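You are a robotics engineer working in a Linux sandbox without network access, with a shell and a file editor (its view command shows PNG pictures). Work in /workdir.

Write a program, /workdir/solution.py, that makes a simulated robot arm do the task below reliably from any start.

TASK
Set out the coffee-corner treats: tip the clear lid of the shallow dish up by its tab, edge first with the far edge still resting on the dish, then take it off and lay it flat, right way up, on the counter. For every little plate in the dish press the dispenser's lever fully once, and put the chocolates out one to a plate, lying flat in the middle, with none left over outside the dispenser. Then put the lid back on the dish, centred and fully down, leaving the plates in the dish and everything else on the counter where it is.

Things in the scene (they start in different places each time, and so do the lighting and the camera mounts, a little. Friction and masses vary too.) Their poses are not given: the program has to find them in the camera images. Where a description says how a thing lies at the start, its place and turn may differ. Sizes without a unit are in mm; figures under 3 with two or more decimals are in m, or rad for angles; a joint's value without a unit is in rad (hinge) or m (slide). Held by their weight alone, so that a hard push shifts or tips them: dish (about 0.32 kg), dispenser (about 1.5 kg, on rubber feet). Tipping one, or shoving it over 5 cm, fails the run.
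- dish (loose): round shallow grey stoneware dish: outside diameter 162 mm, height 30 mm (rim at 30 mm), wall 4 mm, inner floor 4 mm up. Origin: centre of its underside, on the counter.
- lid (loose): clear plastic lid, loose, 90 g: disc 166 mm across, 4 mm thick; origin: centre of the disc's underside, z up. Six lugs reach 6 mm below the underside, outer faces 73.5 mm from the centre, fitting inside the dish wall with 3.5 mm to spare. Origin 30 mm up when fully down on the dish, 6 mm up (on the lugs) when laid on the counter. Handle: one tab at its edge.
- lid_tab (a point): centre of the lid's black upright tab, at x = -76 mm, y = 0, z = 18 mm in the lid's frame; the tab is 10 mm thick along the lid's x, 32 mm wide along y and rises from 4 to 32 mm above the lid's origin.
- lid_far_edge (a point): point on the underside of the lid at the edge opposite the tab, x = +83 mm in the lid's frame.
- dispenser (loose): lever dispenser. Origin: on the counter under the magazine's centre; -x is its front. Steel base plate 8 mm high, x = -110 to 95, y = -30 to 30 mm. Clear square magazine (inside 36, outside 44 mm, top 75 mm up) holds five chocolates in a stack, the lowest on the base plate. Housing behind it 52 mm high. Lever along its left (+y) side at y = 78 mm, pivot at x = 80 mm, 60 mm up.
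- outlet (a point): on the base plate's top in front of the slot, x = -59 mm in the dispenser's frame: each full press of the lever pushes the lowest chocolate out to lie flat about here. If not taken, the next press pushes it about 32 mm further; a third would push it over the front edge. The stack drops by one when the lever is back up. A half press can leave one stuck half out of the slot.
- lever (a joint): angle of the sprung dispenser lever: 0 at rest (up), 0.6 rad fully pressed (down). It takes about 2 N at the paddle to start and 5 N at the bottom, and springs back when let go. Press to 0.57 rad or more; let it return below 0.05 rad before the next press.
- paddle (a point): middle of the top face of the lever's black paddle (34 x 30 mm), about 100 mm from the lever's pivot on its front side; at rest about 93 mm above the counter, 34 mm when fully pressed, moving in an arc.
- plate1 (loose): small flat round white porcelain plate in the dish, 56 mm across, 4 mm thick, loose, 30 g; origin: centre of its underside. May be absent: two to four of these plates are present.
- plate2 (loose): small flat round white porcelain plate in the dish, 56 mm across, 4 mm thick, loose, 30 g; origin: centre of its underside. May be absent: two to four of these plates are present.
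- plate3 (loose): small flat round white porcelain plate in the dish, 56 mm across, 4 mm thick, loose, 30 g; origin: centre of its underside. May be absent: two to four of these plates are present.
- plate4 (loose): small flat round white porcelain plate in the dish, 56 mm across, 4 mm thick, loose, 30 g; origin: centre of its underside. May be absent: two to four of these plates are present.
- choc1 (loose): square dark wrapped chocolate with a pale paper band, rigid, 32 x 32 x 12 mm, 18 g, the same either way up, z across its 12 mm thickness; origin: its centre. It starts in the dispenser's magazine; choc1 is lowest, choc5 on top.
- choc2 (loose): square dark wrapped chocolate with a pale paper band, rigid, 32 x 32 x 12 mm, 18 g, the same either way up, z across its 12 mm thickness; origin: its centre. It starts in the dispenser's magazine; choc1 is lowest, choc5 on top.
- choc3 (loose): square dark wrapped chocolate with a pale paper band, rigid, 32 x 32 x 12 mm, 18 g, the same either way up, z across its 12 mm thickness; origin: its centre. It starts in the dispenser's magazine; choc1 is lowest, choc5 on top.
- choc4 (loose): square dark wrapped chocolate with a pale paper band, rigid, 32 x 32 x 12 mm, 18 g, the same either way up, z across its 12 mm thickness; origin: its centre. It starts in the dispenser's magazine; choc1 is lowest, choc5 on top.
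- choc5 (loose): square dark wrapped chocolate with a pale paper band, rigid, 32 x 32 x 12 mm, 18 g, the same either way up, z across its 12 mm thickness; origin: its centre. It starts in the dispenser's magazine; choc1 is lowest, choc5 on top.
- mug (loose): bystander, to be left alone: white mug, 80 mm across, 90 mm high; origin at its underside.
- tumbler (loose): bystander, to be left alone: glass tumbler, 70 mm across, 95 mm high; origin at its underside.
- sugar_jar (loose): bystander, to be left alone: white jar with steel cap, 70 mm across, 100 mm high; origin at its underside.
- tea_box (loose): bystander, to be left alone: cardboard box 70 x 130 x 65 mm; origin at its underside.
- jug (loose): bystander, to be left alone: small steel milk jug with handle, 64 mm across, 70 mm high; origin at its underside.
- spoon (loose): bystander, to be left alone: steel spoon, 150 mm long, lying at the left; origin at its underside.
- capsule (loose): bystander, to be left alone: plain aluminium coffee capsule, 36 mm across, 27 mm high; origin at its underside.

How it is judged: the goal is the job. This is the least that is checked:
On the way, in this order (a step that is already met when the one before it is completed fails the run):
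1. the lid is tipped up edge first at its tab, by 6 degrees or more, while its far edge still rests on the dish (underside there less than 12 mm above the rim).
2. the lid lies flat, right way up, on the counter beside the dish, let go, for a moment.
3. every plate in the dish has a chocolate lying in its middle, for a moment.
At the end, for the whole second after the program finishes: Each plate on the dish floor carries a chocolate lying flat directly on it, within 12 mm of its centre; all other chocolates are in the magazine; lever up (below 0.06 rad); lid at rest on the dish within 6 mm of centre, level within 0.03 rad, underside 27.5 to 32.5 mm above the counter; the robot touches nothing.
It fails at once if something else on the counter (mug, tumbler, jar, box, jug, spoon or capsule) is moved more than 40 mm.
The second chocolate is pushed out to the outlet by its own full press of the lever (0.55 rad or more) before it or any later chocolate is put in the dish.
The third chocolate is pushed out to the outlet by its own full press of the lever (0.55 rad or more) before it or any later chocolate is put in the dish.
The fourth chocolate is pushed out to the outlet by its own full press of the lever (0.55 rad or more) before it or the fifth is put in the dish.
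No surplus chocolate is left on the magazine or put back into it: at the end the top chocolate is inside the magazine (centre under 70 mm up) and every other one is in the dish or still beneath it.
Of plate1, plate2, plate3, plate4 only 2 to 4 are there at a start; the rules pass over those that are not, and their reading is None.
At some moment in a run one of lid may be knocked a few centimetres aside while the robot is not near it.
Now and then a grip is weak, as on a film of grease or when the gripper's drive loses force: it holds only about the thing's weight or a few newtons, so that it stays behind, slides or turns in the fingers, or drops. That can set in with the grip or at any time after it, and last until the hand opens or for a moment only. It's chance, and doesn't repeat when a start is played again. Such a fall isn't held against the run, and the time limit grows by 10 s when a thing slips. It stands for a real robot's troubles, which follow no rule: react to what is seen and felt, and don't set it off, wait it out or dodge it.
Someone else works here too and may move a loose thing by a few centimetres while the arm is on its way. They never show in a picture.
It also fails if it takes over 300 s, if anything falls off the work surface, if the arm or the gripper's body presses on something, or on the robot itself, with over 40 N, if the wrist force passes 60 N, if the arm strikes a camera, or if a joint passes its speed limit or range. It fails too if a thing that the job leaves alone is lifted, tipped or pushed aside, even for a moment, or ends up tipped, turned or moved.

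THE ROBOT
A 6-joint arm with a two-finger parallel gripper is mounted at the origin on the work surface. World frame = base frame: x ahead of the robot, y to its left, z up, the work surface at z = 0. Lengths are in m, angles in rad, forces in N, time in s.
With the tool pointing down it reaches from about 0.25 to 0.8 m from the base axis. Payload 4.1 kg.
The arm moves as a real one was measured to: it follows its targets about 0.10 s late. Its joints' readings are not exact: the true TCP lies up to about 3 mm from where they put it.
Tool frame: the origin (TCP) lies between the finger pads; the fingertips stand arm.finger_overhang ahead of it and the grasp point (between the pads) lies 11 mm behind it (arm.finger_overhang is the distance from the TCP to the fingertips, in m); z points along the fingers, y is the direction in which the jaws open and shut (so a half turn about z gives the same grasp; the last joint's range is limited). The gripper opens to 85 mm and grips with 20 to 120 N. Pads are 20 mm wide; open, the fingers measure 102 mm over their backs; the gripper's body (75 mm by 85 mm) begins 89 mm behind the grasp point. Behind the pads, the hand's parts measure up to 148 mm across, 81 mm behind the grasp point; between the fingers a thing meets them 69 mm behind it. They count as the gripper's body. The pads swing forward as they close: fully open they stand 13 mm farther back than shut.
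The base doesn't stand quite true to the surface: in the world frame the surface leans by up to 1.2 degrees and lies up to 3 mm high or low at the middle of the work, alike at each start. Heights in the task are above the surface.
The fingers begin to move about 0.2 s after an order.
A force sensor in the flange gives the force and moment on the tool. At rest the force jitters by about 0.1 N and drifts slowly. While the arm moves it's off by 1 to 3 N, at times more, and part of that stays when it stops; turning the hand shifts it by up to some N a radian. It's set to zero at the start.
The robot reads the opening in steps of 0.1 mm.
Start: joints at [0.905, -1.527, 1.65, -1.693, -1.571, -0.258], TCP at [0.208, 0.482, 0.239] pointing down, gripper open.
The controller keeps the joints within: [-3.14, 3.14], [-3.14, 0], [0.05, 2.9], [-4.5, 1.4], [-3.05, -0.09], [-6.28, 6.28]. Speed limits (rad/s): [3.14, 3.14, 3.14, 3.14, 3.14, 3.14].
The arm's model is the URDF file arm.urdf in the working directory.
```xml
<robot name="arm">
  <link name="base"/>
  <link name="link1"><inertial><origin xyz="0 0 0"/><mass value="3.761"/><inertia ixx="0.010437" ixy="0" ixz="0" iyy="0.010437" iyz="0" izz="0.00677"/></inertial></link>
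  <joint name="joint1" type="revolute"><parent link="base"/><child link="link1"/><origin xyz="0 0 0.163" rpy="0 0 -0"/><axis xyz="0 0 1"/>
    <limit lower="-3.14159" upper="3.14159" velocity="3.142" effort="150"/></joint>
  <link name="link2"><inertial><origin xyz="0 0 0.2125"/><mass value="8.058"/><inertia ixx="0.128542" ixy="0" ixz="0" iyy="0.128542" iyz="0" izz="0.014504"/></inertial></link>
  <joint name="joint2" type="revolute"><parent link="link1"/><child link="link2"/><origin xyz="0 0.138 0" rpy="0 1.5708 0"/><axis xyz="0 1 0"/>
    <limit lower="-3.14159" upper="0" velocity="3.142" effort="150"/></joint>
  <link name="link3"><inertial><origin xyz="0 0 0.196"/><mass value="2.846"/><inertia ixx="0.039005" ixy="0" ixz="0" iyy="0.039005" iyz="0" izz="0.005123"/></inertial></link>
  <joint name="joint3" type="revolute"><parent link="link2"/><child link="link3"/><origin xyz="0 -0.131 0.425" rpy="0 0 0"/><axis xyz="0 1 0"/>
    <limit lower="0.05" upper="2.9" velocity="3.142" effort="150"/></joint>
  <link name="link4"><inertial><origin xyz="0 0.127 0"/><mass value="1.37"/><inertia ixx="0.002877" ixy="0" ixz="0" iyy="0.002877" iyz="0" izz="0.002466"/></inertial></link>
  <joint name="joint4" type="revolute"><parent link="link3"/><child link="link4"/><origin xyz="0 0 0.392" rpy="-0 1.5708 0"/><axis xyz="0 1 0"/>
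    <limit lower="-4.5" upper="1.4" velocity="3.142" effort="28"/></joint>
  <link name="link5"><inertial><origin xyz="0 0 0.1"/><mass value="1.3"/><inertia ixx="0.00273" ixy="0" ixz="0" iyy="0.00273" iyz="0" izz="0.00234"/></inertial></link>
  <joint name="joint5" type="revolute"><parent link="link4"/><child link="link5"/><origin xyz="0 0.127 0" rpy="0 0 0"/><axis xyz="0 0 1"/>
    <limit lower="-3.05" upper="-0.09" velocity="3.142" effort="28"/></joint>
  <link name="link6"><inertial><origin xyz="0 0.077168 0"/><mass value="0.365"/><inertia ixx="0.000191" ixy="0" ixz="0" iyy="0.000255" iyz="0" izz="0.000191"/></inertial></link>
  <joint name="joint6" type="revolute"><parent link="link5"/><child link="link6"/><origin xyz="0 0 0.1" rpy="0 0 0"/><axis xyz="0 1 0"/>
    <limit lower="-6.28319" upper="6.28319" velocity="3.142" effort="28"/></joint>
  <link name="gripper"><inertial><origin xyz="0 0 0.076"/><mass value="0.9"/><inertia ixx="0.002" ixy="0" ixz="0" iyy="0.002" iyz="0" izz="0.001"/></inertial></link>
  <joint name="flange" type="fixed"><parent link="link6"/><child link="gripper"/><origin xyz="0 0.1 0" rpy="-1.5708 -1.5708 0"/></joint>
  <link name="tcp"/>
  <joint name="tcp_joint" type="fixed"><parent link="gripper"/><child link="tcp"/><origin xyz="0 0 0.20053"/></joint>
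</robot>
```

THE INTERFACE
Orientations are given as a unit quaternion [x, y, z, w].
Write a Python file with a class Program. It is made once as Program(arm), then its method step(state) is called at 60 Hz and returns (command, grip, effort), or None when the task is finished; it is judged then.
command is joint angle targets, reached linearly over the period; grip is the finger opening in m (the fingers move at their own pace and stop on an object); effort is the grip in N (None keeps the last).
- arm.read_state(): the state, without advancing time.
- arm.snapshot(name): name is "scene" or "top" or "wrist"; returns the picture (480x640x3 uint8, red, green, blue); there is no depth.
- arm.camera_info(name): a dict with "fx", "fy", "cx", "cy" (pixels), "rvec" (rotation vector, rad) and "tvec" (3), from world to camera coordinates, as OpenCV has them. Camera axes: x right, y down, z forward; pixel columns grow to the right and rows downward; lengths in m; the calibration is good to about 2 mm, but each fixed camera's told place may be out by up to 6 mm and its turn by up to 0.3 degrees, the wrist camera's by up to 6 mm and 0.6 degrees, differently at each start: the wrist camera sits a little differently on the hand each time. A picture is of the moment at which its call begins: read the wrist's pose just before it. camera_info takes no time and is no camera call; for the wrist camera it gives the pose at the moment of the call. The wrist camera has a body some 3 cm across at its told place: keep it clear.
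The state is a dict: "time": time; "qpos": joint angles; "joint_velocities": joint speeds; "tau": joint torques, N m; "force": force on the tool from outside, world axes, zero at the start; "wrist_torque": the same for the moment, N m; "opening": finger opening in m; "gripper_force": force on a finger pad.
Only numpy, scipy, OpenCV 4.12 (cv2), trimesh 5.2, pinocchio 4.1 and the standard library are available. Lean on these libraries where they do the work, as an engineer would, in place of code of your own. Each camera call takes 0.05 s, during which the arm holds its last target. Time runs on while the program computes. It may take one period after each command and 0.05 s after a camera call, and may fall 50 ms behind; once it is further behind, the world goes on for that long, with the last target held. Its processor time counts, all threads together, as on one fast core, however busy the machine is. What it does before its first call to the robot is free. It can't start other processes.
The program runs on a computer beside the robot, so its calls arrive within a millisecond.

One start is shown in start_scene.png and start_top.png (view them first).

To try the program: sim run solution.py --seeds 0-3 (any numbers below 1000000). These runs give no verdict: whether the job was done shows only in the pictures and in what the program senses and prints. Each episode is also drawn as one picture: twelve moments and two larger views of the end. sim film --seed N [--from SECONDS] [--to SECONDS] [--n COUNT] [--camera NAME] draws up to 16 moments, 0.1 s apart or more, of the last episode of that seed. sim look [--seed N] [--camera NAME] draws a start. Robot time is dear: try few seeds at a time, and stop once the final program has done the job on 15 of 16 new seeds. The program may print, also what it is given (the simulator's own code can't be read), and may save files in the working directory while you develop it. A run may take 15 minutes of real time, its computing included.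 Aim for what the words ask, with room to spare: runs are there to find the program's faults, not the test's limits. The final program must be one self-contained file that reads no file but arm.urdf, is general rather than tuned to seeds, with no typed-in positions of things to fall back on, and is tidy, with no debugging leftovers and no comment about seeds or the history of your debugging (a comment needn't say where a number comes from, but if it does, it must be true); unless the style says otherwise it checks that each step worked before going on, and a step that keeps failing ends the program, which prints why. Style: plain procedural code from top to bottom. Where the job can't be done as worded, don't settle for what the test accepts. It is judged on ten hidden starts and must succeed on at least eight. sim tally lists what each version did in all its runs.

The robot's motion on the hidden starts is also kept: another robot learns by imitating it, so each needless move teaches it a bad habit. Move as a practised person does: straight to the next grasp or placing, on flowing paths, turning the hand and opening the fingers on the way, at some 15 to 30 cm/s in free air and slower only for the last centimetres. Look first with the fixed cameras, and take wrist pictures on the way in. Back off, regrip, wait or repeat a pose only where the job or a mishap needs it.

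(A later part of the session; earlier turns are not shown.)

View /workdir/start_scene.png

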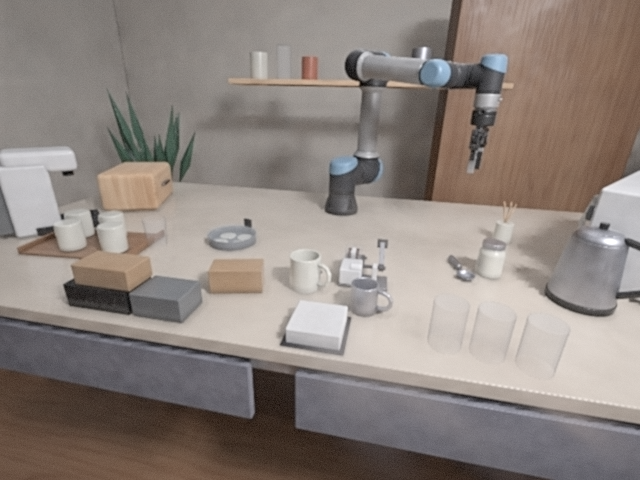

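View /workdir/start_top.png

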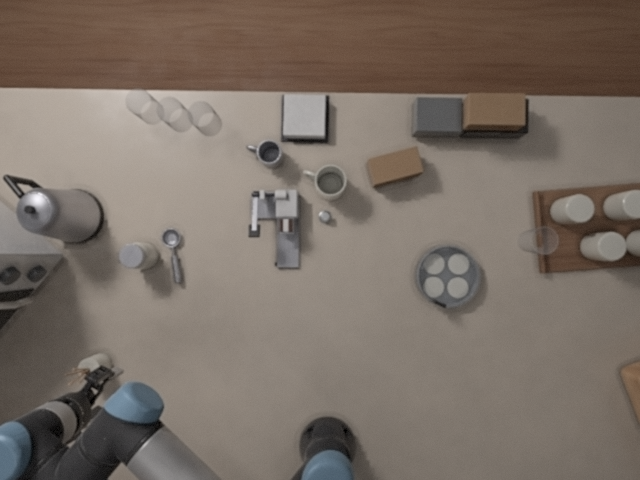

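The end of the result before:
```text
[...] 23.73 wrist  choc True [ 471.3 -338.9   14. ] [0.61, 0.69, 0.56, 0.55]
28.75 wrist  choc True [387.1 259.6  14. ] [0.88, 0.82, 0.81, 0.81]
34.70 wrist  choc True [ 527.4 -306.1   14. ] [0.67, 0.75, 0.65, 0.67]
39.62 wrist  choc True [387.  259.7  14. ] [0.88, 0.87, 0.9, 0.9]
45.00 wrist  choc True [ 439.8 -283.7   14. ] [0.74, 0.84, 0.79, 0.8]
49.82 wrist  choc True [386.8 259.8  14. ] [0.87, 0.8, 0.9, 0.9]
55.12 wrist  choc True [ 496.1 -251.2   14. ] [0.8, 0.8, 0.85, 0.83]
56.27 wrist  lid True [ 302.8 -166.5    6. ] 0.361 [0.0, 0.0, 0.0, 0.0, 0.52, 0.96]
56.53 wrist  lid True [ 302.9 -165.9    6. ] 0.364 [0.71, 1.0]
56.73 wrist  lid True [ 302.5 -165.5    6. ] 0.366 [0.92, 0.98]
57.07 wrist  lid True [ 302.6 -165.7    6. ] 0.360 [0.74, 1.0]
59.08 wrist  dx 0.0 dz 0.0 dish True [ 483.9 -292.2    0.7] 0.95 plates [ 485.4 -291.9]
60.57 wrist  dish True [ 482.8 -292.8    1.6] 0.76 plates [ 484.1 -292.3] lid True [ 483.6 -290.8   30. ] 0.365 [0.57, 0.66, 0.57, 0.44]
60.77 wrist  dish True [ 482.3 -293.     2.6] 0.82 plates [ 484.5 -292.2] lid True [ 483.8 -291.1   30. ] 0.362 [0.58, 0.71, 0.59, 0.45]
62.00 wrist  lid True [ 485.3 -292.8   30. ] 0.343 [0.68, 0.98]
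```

```bash
cd /workdir; PYTHONPATH=dev python3 - <<'E'
from ed import *
between("def fit_block(","# ---------------------------------------------------------------- finding",'''def fit_block(view, image, least, solid, guess, spread, reaches, marks=()):
    """Fit a block whose sides in view may end at their top or their foot: a glancing side mirrors the counter."""
    eye = np.linalg.inv(view.matrix @ frame(guess))[:3, 3]
    top = silhouette(view, solid[solid[:, 2] == solid[:, 2].max()], guess)
    outward = top.mean(axis=1)[:, :2]
    in_view = np.flatnonzero((outward * (eye[:2] - outward)).sum(axis=1) > 0)
    best = guess, 0.0
    for at_foot in product((False, True), repeat=len(in_view)):
        edges = top.copy()
        edges[in_view[list(at_foot)], :, 2] = solid[:, 2].min()
        fit = fit_edges(view, [(image, least, edges), *marks], guess, spread, reaches)
        best = max(best, fit, key=lambda fit: fit[1])
        if best[1] > 0.95:
            break
    return best


''')
rep("lines_mm((16, -4, 0), (16, 4, 0))","lines_mm((16, 4, 0), (16, -4, 0))")
done()
E
cd dev; sed -i 's/__import__("sys")._getframe(1).f_code.co_name/__import__("sys")._getframe(1 + (__import__("sys")._getframe(1).f_code.co_name == "fit_block")).f_code.co_name/' hook.py
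python3 - <<'E'
s=open('replay.py').read()
s=s.replace("names={g[3] for g in f}","names={g[3] if g[3]!='fit_block' else 'fits' if len(g[1])==1 else 'find_chocs' for g in f}")
open('replay.py','w').write(s)
E
for s in 0 2 3; do python3 replay.py $s | grep -E "lid|dx"; done;  python3 replay.py 1 0 62| grep -E "lid|dx";python3 replay.py 2 | grep choc
```

```text
1.08 wrist  dish True [442.  280.3   0.9] 0.88 plates [430.8 289.9] lid False [444.5 280.   30. ] 0.419 [0.0, 0.0, 0.0, 0.0]
1.58 wrist  dish True [440.3 278.8   2.1] 0.80 plates [429.7 289. ] lid True [441.7 279.1  30. ] 0.399 [0.92, 0.56, 0.98]
3.55 wrist  dx -0.6 dz 1.8
5.00 wrist  dx -0.6 dz 1.9
6.37 wrist  lid True [359.8  70.8   6. ] 0.400 [0.94, 0.6, 0.94, 0.59]
36.73 wrist  lid False [359.8  70.8   6. ] 0.400 [0.0, 0.0, 0.0, 0.0]
37.23 wrist  lid True [359.9  70.3   6. ] 0.396 [0.96]
39.58 wrist  dx -0.6 dz 1.8 dish True [440.9 279.4   0.9] 0.95 plates [429.6 289.8]
41.27 wrist  dish True [441.2 279.3   0.8] 0.86 plates [429.8 289.4] lid True [441.  279.2  30. ] 0.394 [0.91, 0.55, 0.98]
0.72 wrist  dish True [386.9 306.9   2.7] 0.81 plates [389.4 305. ] lid True [387.6 305.3  30. ] -0.533 [0.92, 1.0]
1.22 wrist  dish True [385.7 306.3   2.8] 0.77 plates [387.5 304.6] lid True [386.4 304.9  30. ] -0.534 [0.78, 0.56, 0.88, 0.66]
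3.18 wrist  dx -1.4 dz 4.4
4.62 wrist  dx -1.4 dz 4.4
6.02 wrist  lid True [176.5 239.8   6. ] -0.532 [0.9, 0.86, 0.98]
49.52 wrist  lid False [176.6 240.    6. ] -0.532 [0.0, 0.0, 0.0, 0.0]
50.02 wrist  lid True [176.3 239.6   6. ] -0.537 [0.72, 0.71, 0.73, 0.76]
52.35 wrist  dx -0.5 dz 1.6 dish True [387.1 306.1   1.9] 0.82 plates [388.4 305.6]
53.98 wrist  dish True [386.  306.4   3.5] 0.84 plates [387.4 305.2] lid True [387.5 305.9  30. ] -0.542 [0.76, 0.72, 0.85, 0.81]
3.07 wrist  dish True [ 550.5 -318.4    0.6] 0.86 plates [ 551.6 -320.2] lid False [ 547.2 -323.9   30. ] -0.105 [0.0, 0.0, 0.0, 0.0]
3.57 wrist  dish True [ 548.5 -318.5    1.2] 0.81 plates [ 549.9 -319.1] lid True [ 547.8 -314.9   30. ] -0.021 [0.7, 0.41, 0.0, 0.0]
5.53 wrist  dx -6.3 dz 19.1
6.95 wrist  dx -6.4 dz 19.4
8.37 wrist  lid True [ 405.3 -160.4    6. ] -0.022 [0.7, 0.63, 0.94, 0.95]
46.97 wrist  lid False [ 405.3 -161.4    6. ] -0.032 [0.0, 0.0]
47.47 wrist  lid True [ 360.4 -164.8    6. ] -0.016 [0.0, 0.0, 0.0, 0.0, 1.0]
47.77 wrist  lid True [ 360.4 -165.8    6. ] -0.026 [0.92, 0.89, 0.95, 0.91]
50.18 wrist  dx -0.2 dz 0.7 dish True [ 549.5 -318.2    0.9] 0.90 plates [ 550.5 -318.7]
51.82 wrist  dish True [ 547.6 -318.4    3.2] 0.86 plates [ 550.  -318.8] lid True [ 549.5 -318.1   30. ] -0.028 [0.91, 0.83, 0.96]
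2.88 wrist  dish True [ 483.7 -293.4    4.3] 0.53 plates [ 485.3 -292.8] lid True [ 482.5 -290.6   30. ] 0.353 [0.86, 0.48, 0.0, 0.0]
3.43 wrist  dish True [ 483.7 -292.8    0.7] 0.83 plates [ 484.7 -292.6] lid True [ 481.5 -292.3   30. ] 0.362 [0.78, 0.8, 0.71, 0.7]
3.63 wrist  dish True [ 483.5 -292.7    0.7] 0.80 plates [ 484.7 -292.2] lid True [ 481.3 -291.5   30. ] 0.367 [0.75, 0.55, 0.77, 0.55]
4.87 wrist  lid True [ 482.8 -293.8   30. ] 0.346 [0.98]
6.58 top  lid True [ 474.5 -282.    33. ] 0.339 [0.0, 0.0, 0.0, 0.0, 1.0]
7.93 wrist  dish True [ 485.9 -292.9    1.5] 0.78 plates [ 486.9 -293.2] lid True [ 484.4 -293.7   30. ] 0.355 [0.0, 0.0, 0.88, 1.0]
8.48 wrist  dish True [ 483.6 -293.     0.7] 0.79 plates [ 484.5 -292.6] lid True [ 481.7 -293.5   30. ] 0.346 [0.82, 0.65, 0.86, 0.7]
8.68 wrist  dish True [ 483.4 -292.9    0.9] 0.79 plates [ 484.5 -292.3] lid True [ 481.7 -293.1   30. ] 0.346 [0.67, 0.64, 0.79, 0.7]
9.02 wrist  dish True [ 483.8 -292.9    0.5] 0.85 plates [ 484.7 -292.7] lid True [ 482.  -293.4   30. ] 0.347 [0.71, 0.64, 0.75, 0.67]
11.85 wrist  dx -1.1 dz 3.5
13.27 wrist  lid True [ 331.8 -127.6    6. ] 0.342 [1.0]
56.27 wrist  lid True [ 302.8 -166.5    6. ] 0.361 [0.0, 0.0, 0.0, 0.0, 0.96]
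56.53 wrist  lid True [ 302.9 -165.9    6. ] 0.364 [1.0]
56.73 wrist  lid True [ 302.5 -165.5    6. ] 0.366 [0.98]
57.07 wrist  lid True [ 302.6 -165.7    6. ] 0.360 [1.0]
59.08 wrist  dx -1.1 dz 3.4 dish True [ 483.9 -292.2    0.7] 0.95 plates [ 485.4 -291.9]
60.57 wrist  dish True [ 482.8 -292.8    1.6] 0.76 plates [ 484.1 -292.3] lid True [ 483.6 -290.6   30. ] 0.363 [0.66, 0.55, 0.74, 0.6]
60.77 wrist  dish True [ 482.3 -293.     2.6] 0.82 plates [ 484.5 -292.2] lid True [ 483.6 -290.6   30. ] 0.363 [0.71, 0.6, 0.77, 0.61]
62.00 wrist  lid True [ 485.3 -292.8   30. ] 0.343 [0.98]
10.83 wrist  choc True [ 433.1 -318.7   14. ] [0.71, 0.62]
16.65 wrist  choc True [371.2 348.6  14. ] [0.65, 0.55, 0.64, 0.56, 0.0, 0.0, 0.0, 0.0, 0.0, 0.0, 0.0, 0.0]
21.32 wrist  choc True [ 433.4 -318.7   14. ] [0.74, 0.7]
27.57 wrist  choc True [427.7 319.5  14. ] [0.71, 0.7, 0.68, 0.66, 0.0, 0.0, 0.0, 0.0, 0.0, 0.0, 0.0, 0.0]
32.10 wrist  choc True [ 430.9 -318.1   14. ] [0.72, 0.76]
38.08 wrist  choc True [344.4 293.4  14. ] [0.82, 0.65, 0.7, 0.59, 0.0, 0.0, 0.0, 0.0, 0.0, 0.0, 0.0, 0.0]
42.58 wrist  choc True [ 433.4 -318.7   14. ] [0.69, 0.61]
48.65 wrist  choc True [399.4 263.   14. ] [0.83, 0.71, 0.82, 0.69, 0.0, 0.0, 0.0, 0.0, 0.0, 0.0, 0.0, 0.0]
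```

```bash
cd /workdir/dev; python3 -c "
from replay import *
o=[]
for s,a,b in ((3,3,3.6),(0,36.7,37.3),(2,50,50.1),(2,16.6,16.7)): o+=replay(s,None,a,b)
save('m.png',mosaic([im[300:960,200:900] for t,im in o],3))" >/dev/null
```

View /workdir/pics/m.png

```text
Traceback (most recent call last):
  File "<string>", line 2, in <module>
    from replay import *
  File "/workdir/dev/replay.py", line 1, in <module>
    from off import *
  File "/workdir/dev/off.py", line 2, in <module>
    from common import *
ModuleNotFoundError: No module named 'common'
```

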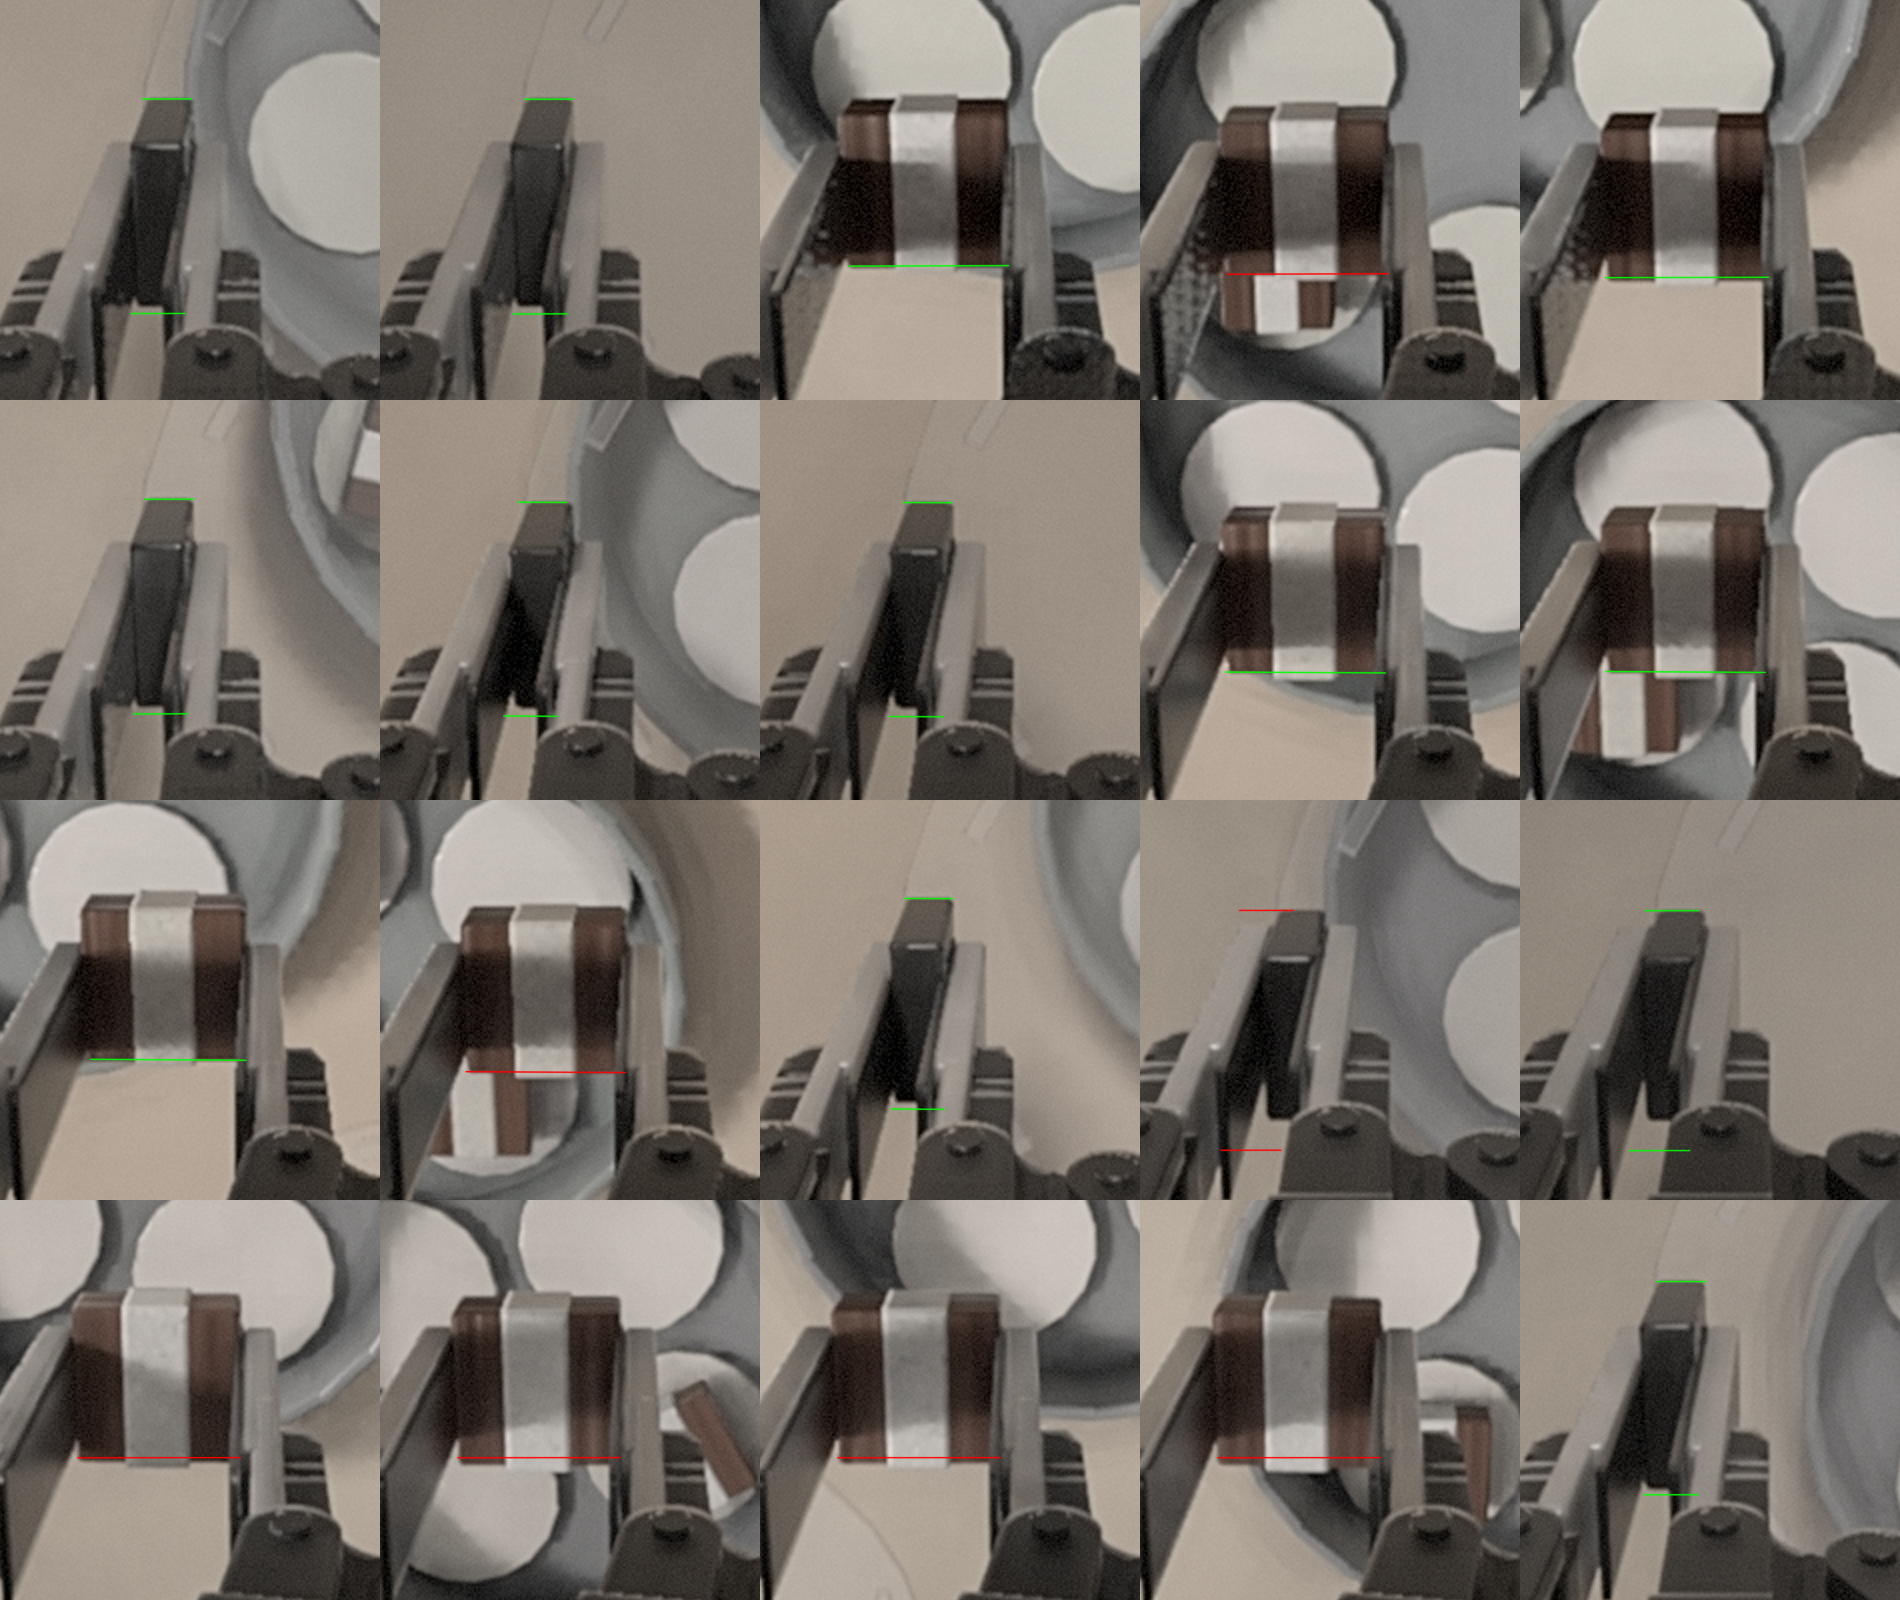

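```bash
cd /workdir/dev; export PYTHONPATH=/workdir/dev; python3 -c "
from replay import *
o=[]
for s,a,b in ((3,3,3.6),(0,36.7,37.3),(2,50,50.1),(2,16.6,16.7)): o+=replay(s,None,a,b)
save('m.png',mosaic([im[300:960,200:900] for t,im in o],3))" >/dev/null
```

View /workdir/pics/m.png

```text
Traceback (most recent call last):
  File "<string>", line 2, in <module>
    from replay import *
  File "/workdir/dev/replay.py", line 1, in <module>
    from off import *
  File "/workdir/dev/off.py", line 2, in <module>
    from common import *
  File "/workdir/dev/common.py", line 1, in <module>
    import numpy as np, pickle, glob, cv2, pinocchio as pin
ModuleNotFoundError: No module named 'cv2'
```

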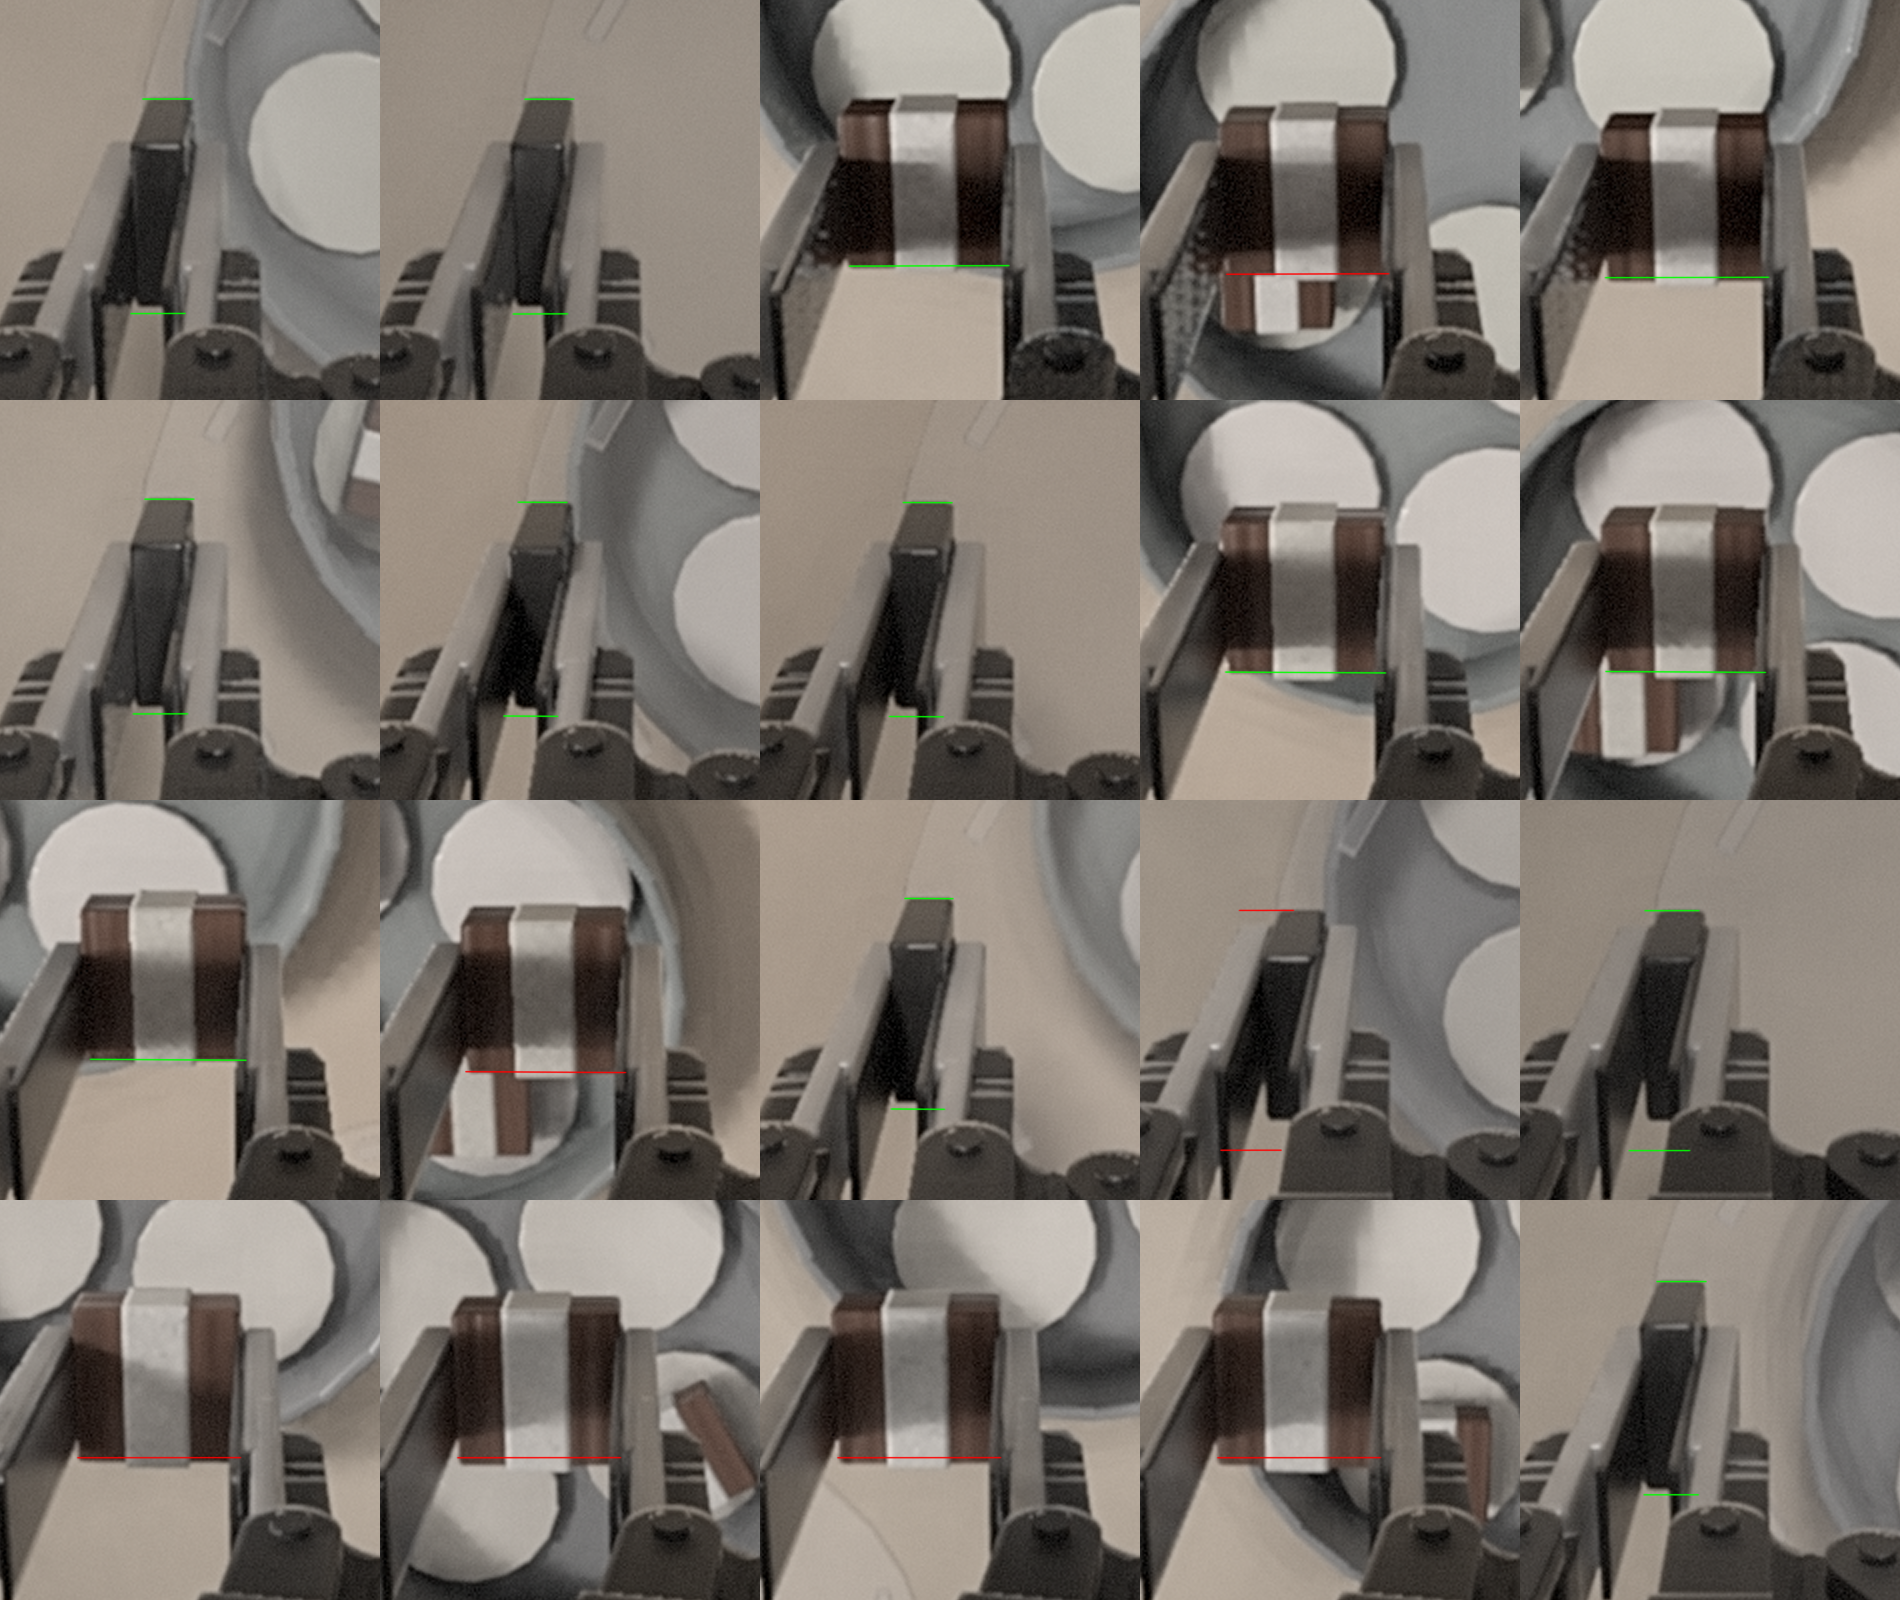

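```bash
cd /workdir/dev; sed -i "1s#.*#import sys,os;sys.path[:0]=['/workdir','/workdir/dev'];os.chdir('/workdir')#" off.py; python3 -c "
from replay import *
o=[]
for s,a,b in ((3,3,3.6),(0,36.7,37.3),(2,50,50.1),(2,16.6,16.7)): o+=replay(s,None,a,b)
save('m3.png',mosaic([im[300:960,200:900] for t,im in o],3))" >/dev/null; ls ../pics/m3.png
```

```text
../pics/m3.png
```

View /workdir/pics/m3.png

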